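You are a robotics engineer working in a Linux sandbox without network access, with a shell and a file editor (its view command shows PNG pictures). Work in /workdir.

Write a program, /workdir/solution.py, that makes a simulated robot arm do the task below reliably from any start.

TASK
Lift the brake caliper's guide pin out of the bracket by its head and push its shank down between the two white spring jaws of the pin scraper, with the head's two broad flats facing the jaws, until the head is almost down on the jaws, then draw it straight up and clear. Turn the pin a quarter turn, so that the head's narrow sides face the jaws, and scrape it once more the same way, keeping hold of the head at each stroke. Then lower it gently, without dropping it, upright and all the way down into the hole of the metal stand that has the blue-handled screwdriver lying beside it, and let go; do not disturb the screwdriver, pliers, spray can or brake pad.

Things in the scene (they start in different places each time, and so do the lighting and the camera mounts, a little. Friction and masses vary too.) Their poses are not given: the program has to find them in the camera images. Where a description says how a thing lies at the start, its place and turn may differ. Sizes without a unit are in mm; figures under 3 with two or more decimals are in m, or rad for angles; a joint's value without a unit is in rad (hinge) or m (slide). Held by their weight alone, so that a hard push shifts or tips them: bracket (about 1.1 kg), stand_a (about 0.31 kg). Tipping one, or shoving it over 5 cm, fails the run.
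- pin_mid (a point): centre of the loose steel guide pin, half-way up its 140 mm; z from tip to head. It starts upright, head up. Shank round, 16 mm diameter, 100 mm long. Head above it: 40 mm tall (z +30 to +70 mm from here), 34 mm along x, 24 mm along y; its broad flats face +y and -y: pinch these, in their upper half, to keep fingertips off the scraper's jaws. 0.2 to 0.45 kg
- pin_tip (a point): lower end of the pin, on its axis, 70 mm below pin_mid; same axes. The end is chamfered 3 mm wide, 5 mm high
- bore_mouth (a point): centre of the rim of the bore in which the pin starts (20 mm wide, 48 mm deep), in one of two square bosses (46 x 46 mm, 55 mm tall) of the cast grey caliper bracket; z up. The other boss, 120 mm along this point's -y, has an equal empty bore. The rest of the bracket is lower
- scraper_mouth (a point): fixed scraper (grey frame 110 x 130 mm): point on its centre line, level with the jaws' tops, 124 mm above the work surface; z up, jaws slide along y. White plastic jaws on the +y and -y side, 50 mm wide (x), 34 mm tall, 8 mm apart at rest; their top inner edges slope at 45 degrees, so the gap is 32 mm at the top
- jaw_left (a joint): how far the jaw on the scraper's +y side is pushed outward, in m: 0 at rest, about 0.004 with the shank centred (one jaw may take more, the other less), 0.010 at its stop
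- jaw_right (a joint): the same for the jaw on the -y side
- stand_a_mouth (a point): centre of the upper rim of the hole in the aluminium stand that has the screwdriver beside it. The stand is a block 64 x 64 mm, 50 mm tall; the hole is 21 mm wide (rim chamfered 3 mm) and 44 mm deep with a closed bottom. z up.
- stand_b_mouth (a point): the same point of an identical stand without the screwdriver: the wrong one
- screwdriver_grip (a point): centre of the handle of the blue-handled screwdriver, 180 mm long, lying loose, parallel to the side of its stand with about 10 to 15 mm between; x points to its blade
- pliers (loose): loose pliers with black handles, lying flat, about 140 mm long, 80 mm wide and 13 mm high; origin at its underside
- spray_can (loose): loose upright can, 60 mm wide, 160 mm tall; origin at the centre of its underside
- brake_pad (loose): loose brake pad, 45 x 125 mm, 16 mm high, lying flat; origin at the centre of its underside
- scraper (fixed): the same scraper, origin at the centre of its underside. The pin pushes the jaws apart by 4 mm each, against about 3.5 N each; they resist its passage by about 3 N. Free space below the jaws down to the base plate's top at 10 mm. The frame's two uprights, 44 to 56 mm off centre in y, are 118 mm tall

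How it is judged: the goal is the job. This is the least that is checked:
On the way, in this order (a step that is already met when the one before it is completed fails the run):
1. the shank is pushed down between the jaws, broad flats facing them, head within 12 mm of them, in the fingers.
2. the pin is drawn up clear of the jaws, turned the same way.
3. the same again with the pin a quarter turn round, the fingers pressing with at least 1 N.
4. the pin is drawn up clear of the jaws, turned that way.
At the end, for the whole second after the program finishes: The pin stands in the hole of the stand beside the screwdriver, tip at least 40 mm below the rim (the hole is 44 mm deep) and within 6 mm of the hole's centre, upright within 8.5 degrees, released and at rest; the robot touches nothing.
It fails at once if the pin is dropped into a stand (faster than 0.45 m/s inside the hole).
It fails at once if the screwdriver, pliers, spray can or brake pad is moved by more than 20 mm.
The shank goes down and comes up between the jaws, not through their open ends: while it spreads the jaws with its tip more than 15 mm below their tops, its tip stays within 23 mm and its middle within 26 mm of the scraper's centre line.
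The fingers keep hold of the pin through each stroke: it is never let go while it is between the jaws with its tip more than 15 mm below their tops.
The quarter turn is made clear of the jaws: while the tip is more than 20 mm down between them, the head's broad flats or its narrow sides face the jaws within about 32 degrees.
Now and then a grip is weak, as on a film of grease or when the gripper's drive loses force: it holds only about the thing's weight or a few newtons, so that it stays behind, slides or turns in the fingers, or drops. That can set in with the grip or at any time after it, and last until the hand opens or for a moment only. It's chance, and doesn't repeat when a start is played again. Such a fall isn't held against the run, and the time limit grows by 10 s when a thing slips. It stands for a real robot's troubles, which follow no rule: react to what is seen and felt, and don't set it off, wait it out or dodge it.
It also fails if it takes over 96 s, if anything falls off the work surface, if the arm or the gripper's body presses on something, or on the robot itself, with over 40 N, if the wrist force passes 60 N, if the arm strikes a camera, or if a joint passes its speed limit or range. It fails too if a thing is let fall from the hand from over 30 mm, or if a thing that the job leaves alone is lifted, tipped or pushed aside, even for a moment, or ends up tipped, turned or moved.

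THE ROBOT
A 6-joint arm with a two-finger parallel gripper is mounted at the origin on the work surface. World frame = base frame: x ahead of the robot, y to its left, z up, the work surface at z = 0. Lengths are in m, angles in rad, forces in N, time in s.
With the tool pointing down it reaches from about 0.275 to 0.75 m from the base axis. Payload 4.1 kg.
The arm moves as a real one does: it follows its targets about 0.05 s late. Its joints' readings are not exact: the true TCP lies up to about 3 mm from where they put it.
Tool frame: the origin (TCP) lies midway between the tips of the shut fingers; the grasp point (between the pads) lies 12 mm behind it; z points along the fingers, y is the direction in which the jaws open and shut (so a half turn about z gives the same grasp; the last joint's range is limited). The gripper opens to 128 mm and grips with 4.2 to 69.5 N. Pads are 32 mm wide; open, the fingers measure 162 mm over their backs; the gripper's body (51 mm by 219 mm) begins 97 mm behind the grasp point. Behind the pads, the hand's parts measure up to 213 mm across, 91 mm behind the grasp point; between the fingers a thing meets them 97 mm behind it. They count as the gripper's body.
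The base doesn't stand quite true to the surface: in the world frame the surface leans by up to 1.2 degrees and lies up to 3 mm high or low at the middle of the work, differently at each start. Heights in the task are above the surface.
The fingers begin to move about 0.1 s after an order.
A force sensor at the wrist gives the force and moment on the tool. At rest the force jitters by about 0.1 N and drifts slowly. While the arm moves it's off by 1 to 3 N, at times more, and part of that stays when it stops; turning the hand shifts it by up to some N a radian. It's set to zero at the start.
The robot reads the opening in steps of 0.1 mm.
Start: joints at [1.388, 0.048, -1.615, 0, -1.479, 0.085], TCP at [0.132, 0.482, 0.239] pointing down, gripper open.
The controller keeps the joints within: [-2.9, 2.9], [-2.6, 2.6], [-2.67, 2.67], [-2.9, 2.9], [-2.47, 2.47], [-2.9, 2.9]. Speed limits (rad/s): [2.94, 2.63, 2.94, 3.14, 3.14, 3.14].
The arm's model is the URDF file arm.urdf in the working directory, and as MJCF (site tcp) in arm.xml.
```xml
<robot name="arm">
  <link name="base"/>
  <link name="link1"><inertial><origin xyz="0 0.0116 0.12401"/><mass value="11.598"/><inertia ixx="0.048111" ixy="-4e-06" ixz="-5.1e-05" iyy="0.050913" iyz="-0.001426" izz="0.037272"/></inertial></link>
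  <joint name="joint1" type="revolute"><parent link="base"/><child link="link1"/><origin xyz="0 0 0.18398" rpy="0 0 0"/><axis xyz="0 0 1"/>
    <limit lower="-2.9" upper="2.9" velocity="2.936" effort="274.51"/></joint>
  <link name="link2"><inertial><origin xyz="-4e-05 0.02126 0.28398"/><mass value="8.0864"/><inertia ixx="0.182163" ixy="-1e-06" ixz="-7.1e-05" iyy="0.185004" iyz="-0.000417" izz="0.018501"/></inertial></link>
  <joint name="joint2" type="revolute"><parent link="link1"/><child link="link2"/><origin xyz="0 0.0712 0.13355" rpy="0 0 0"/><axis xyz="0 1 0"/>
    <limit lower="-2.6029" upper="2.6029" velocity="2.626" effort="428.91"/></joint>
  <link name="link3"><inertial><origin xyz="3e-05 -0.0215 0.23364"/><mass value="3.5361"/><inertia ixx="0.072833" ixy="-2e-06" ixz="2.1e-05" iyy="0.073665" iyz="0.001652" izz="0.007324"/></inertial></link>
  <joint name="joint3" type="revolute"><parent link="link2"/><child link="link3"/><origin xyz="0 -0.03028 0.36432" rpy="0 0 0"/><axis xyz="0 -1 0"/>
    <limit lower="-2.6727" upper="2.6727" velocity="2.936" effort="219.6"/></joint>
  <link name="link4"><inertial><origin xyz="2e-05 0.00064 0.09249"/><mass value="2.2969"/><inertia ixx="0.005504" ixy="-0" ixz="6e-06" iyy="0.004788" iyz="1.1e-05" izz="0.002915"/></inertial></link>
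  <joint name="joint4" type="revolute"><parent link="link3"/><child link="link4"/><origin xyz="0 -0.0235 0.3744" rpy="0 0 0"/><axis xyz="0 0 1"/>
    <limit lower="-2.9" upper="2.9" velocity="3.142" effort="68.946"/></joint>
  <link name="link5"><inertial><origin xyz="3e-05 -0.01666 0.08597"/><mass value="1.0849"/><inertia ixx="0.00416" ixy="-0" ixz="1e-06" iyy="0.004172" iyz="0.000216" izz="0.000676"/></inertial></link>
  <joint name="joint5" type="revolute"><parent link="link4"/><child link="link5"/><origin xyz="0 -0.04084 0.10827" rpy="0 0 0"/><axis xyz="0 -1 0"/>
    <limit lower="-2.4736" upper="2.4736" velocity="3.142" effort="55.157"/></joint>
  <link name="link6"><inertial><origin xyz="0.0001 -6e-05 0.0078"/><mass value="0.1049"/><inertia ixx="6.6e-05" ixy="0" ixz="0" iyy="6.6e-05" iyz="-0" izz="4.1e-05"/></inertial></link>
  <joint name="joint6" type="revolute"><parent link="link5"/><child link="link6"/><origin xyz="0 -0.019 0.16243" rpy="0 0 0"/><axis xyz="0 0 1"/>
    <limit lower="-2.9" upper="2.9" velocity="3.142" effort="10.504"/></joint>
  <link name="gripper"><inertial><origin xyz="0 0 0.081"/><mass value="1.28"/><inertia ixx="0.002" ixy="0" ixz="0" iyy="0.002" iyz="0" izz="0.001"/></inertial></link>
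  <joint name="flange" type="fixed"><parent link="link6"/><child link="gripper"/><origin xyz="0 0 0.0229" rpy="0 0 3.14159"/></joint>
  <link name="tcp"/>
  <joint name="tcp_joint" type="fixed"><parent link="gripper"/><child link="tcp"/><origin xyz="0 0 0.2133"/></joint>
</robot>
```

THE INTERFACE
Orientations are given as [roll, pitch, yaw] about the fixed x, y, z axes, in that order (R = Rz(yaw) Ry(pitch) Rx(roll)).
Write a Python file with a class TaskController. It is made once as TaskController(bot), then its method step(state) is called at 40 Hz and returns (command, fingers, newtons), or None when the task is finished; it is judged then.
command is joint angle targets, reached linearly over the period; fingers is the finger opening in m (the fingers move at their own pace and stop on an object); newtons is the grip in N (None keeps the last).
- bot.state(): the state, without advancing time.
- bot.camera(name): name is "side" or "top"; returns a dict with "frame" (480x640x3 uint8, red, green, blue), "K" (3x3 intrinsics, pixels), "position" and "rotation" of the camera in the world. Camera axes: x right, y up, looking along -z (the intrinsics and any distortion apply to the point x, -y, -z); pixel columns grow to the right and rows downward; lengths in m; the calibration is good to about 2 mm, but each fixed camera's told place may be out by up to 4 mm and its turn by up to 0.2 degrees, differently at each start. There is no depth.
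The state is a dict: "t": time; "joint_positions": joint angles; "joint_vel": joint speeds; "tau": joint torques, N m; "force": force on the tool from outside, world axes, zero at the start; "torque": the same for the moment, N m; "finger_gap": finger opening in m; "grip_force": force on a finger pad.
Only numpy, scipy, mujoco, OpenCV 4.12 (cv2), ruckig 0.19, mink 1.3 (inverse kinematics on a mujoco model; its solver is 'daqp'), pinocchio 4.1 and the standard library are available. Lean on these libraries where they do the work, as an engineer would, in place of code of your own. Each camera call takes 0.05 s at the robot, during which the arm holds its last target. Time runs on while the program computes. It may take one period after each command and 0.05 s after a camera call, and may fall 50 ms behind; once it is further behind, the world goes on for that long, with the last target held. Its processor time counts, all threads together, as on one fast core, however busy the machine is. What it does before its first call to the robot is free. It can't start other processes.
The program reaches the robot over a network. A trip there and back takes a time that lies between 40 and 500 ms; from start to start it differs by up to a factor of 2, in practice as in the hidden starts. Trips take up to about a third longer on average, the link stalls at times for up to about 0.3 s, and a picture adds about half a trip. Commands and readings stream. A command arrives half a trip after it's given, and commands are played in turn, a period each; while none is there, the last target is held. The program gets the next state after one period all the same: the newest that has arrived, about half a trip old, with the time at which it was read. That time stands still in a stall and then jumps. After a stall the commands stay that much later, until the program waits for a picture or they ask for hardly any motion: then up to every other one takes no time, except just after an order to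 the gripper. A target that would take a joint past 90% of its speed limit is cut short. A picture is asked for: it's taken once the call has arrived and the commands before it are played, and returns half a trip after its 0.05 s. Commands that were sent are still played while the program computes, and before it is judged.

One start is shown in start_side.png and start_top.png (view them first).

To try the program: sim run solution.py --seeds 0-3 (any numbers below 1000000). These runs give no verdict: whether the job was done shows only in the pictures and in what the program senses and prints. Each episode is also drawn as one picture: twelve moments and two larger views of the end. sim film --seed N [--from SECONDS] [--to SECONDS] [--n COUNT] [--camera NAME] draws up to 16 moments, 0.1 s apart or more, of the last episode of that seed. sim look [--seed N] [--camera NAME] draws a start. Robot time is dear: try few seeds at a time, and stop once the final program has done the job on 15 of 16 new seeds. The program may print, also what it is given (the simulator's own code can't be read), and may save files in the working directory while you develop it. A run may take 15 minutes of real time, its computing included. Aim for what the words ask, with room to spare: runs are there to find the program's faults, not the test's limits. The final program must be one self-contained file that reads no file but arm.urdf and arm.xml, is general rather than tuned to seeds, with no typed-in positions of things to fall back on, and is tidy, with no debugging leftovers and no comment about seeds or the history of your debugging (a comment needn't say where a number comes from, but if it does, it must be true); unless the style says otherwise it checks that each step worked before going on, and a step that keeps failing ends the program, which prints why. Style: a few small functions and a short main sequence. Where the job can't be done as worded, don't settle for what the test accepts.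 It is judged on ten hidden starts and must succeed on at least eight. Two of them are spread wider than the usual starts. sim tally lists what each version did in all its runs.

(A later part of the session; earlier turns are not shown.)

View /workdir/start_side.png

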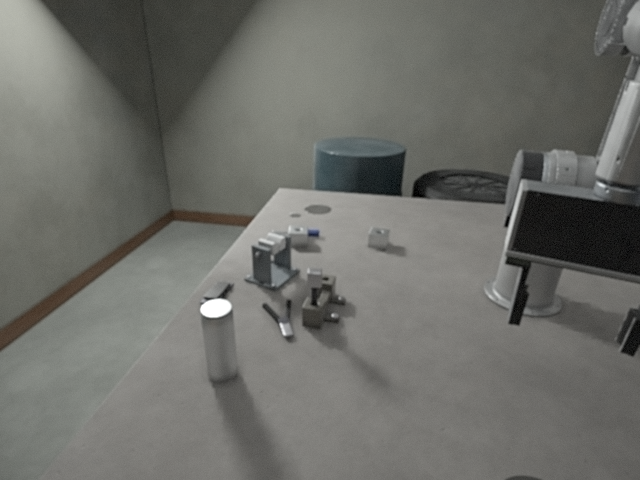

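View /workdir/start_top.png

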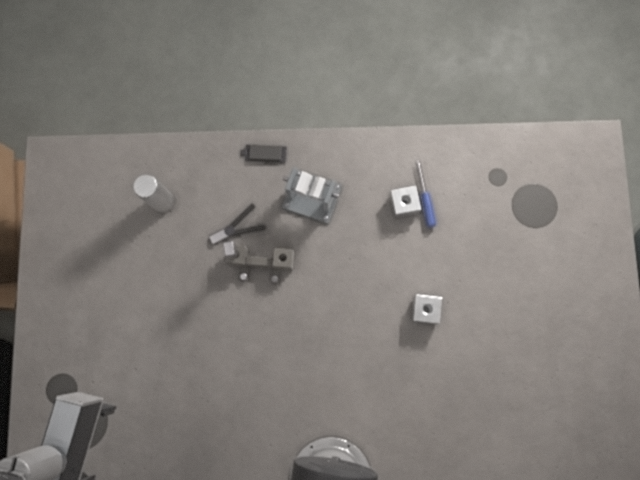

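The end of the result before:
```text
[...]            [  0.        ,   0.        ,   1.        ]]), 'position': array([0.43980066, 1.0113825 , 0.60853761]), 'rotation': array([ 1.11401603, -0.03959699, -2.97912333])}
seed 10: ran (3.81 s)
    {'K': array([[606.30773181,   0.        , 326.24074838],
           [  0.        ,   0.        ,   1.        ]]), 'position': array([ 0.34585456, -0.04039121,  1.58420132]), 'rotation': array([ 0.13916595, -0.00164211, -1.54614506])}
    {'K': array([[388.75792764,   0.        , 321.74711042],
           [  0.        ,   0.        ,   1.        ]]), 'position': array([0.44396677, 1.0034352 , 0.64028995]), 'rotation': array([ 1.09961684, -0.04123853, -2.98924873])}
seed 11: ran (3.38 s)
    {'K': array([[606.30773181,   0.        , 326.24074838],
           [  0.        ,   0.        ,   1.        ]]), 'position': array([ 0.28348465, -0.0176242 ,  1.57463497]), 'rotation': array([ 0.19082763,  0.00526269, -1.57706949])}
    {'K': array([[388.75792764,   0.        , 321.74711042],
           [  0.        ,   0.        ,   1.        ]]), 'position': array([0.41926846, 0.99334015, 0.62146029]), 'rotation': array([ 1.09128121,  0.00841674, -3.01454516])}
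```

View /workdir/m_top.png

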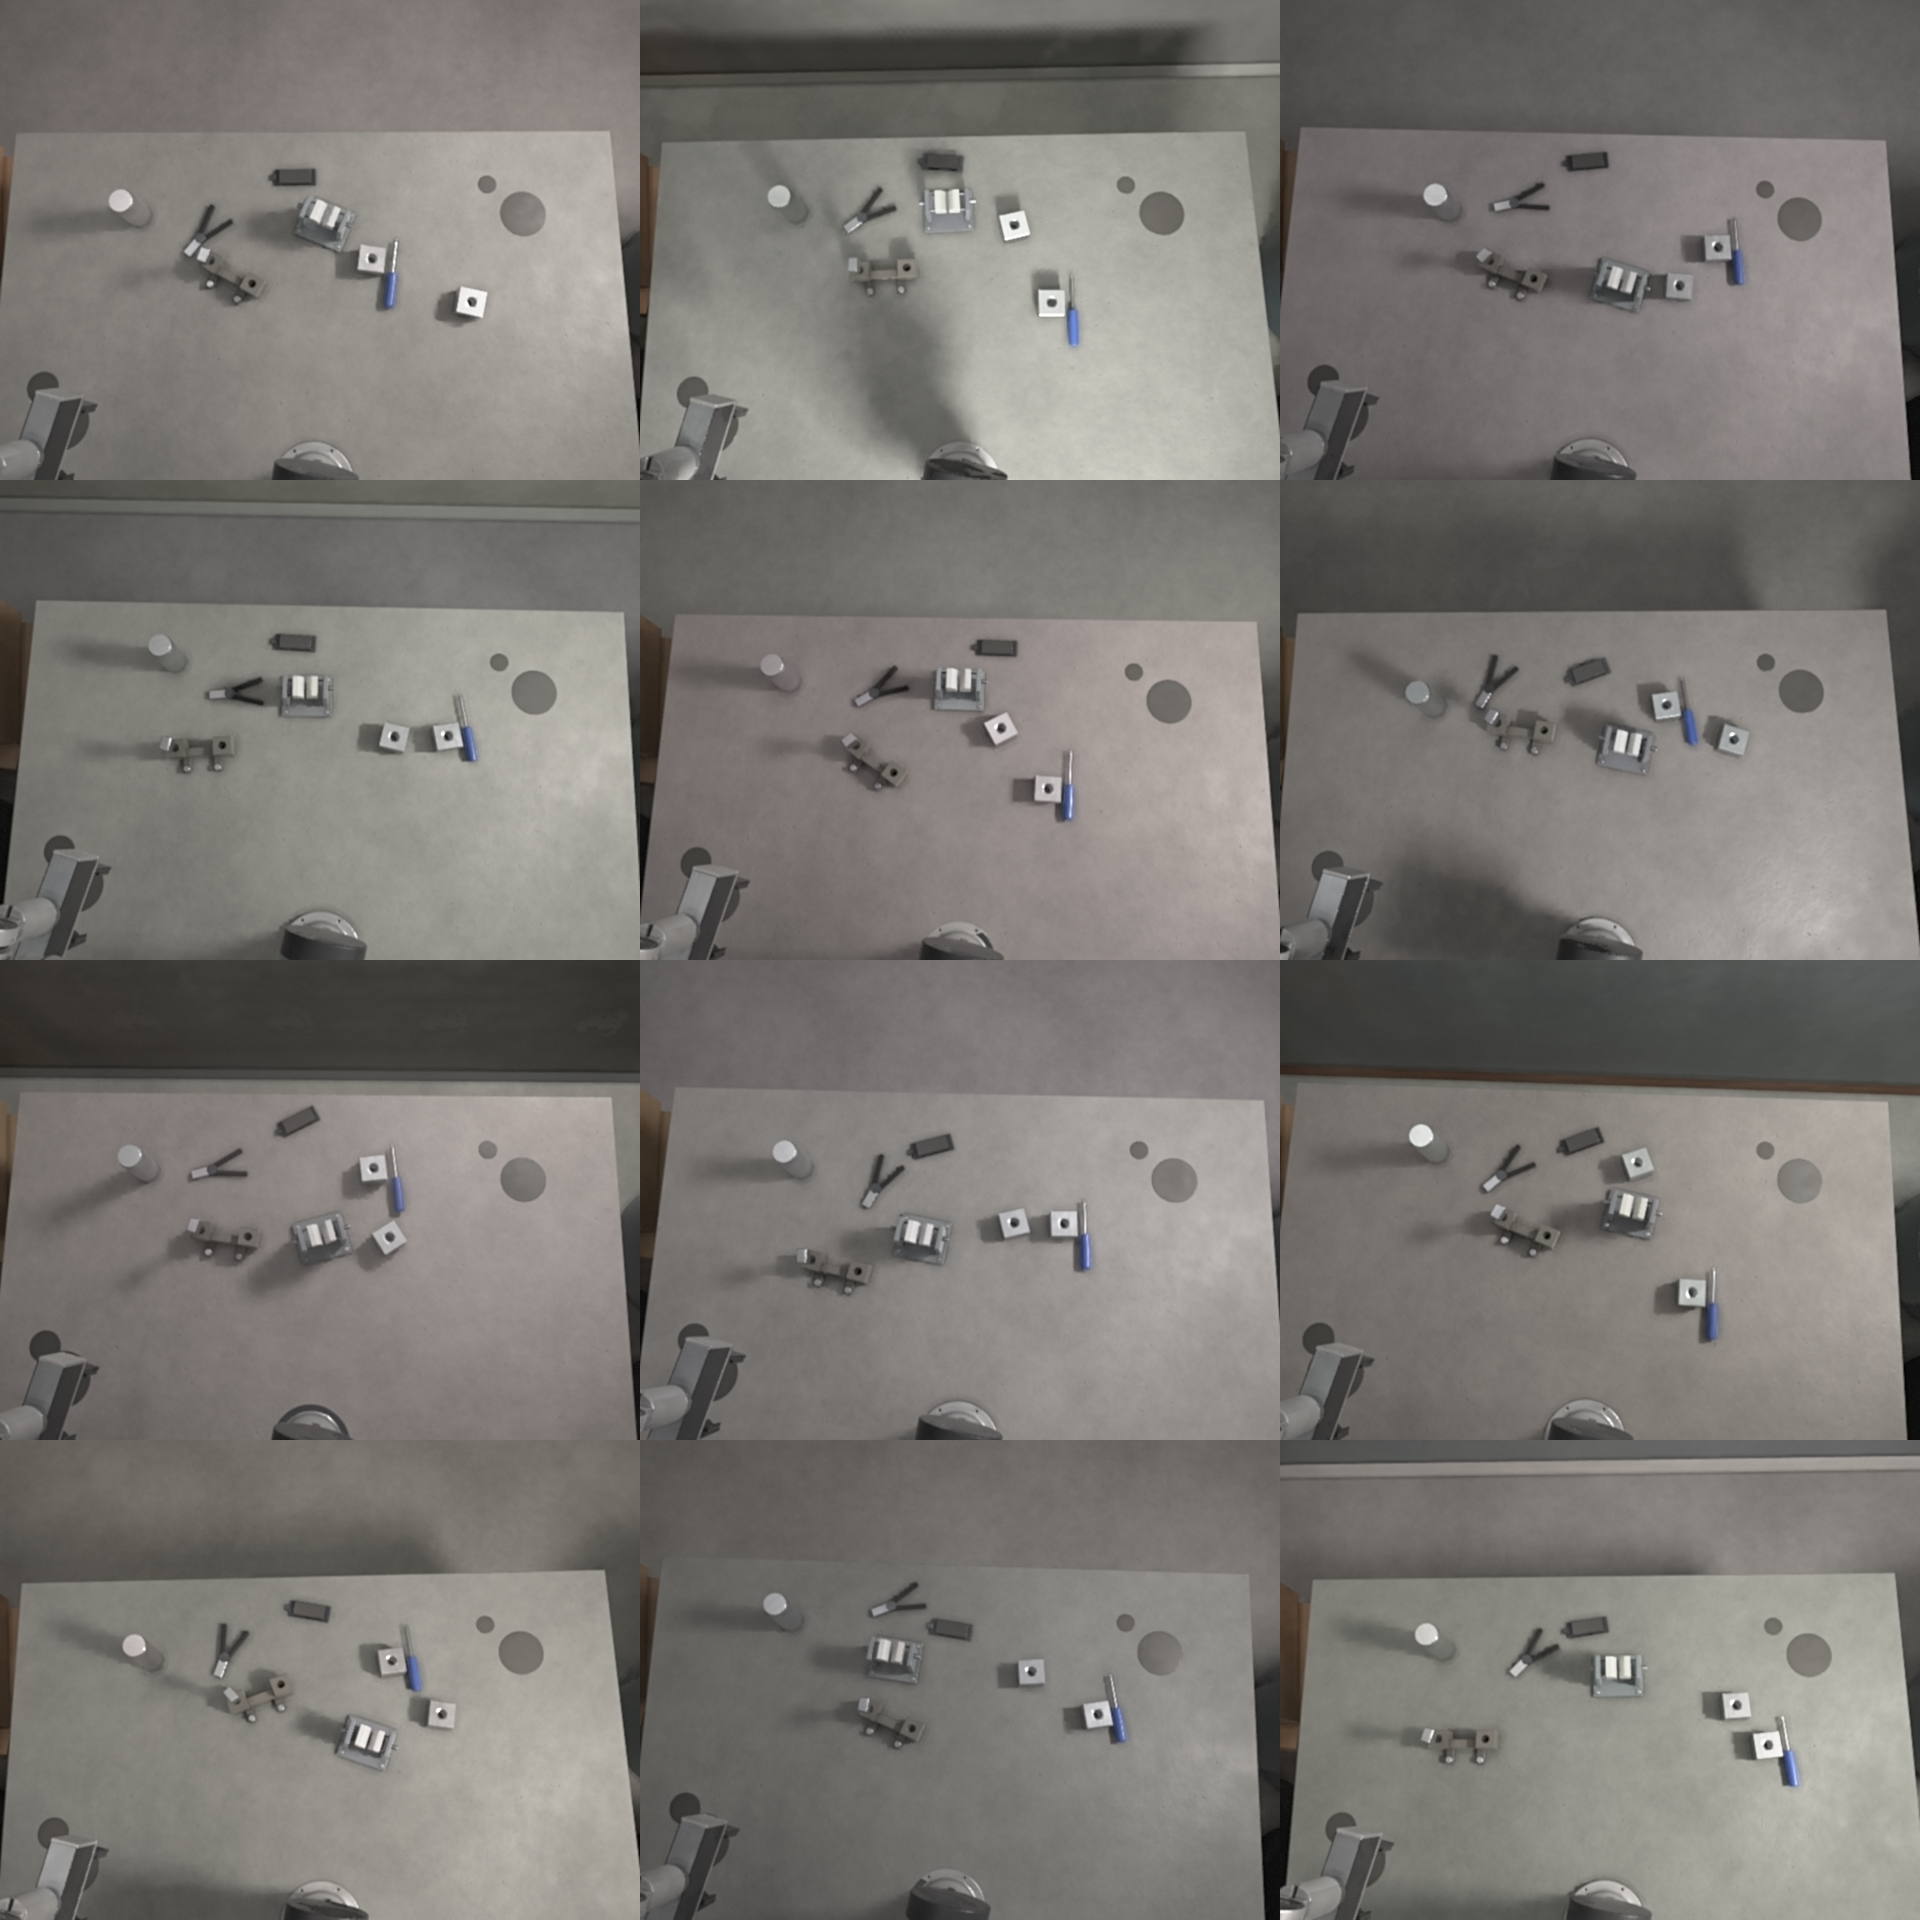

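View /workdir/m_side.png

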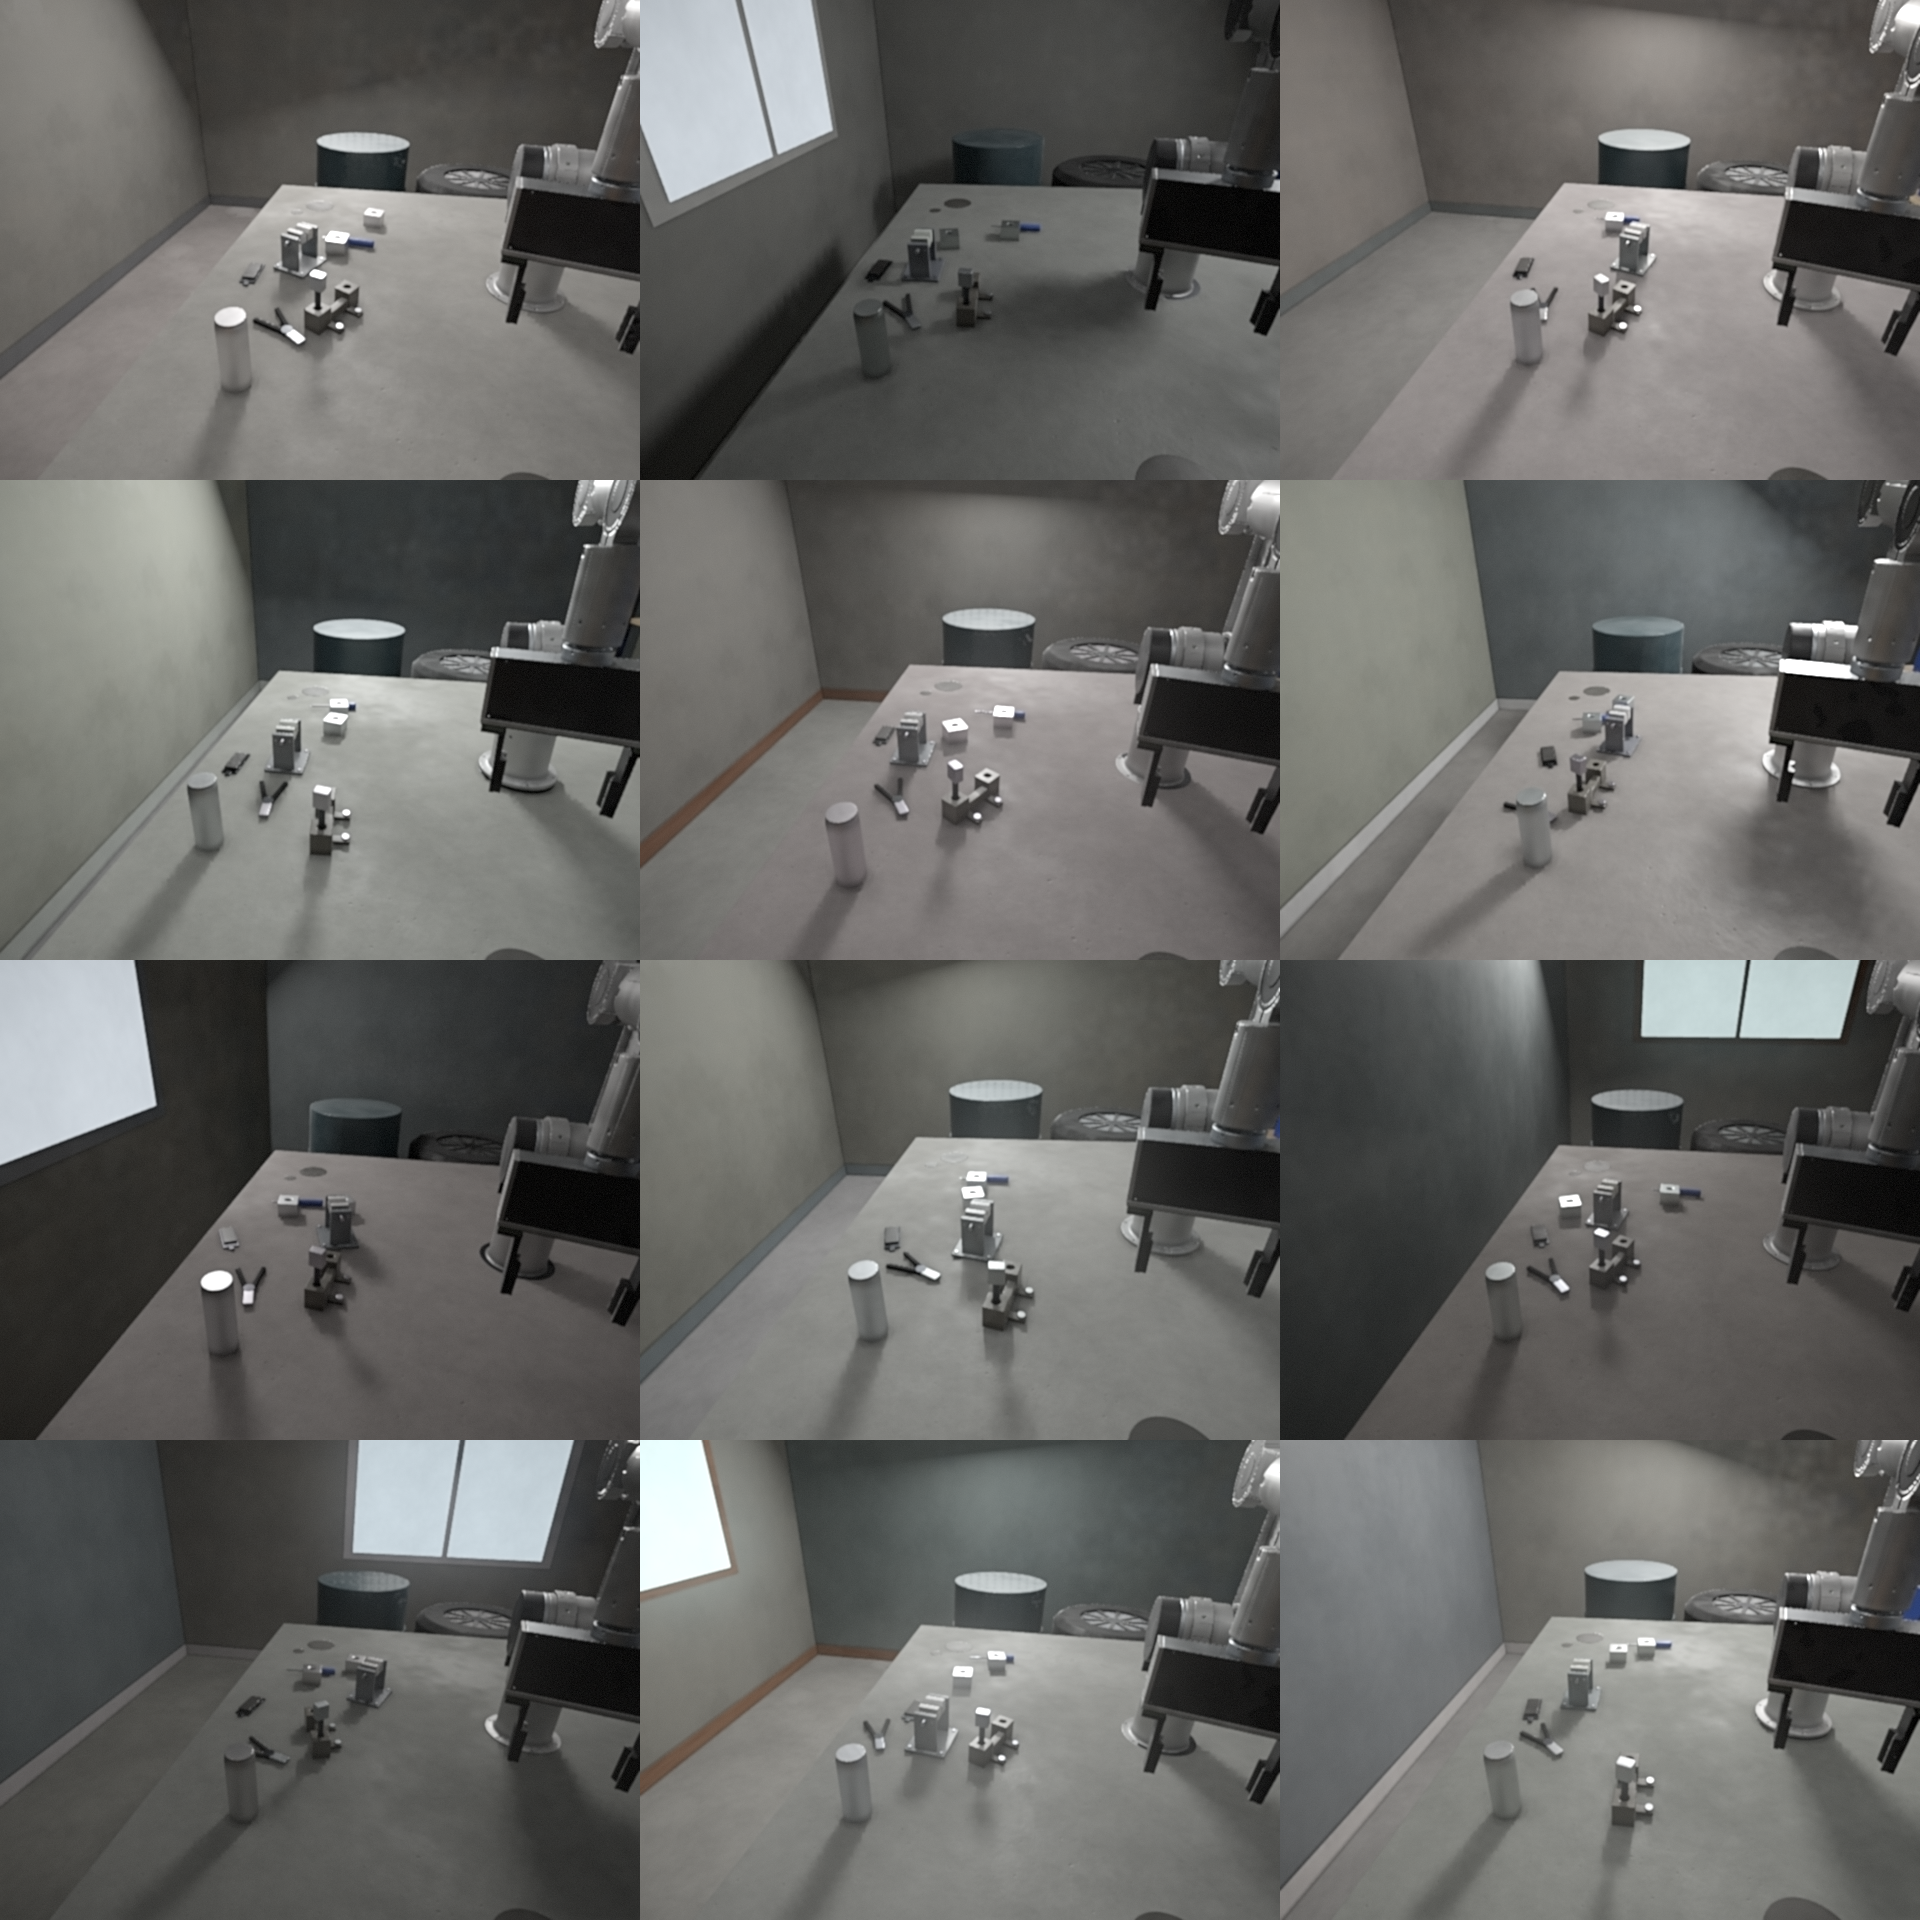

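```bash
cd /workdir; cat > zoom.py <<'E'
import pickle,cv2,numpy as np
br=[(228,275),(242,272),(232,274),(198,270),(234,280),(240,250),(225,278),(194,310),(245,270),(258,258),(250,282),(180,302)]
sc=[(325,222),(308,210),(342,283),(306,214),(320,208),(346,268),(323,276),(282,277),(352,252),(368,302),(255,218),(338,233)]
sa=[(376,268),(416,308),(442,252),(452,252),(412,308),(392,228),(378,214),(428,270),(417,340),(397,220),(462,272),(492,308)]
sb=[(330,300),(330,297),(332,303),(326,338),(330,312),(308,305),(326,317),(365,332),(332,298),(322,290),(350,297),(350,348)]
for name,cam,L in(('br','top',br),('sc','top',sc),('sa','top',sa),('sb','side',sb)):
    ims=[]
    for s in range(12):
        im=np.mean([f['frame'] for f in pickle.load(open(f'data/s{s}.pkl','rb'))[cam]],0).astype('uint8')[...,::-1]
        u,v=L[s]
        ims.append(cv2.resize(im[v-40:v+40,u-44:u+44],None,fx=5.5,fy=5.5,interpolation=cv2.INTER_CUBIC))
    cv2.imwrite(f'z_{name}.png',np.vstack([np.hstack(ims[i*4:i*4+4]) for i in range(3)]))
E
python3 zoom.py
```

View /workdir/z_br.png

View /workdir/z_sc.png

View /workdir/z_sa.png

View /workdir/z_sb.png

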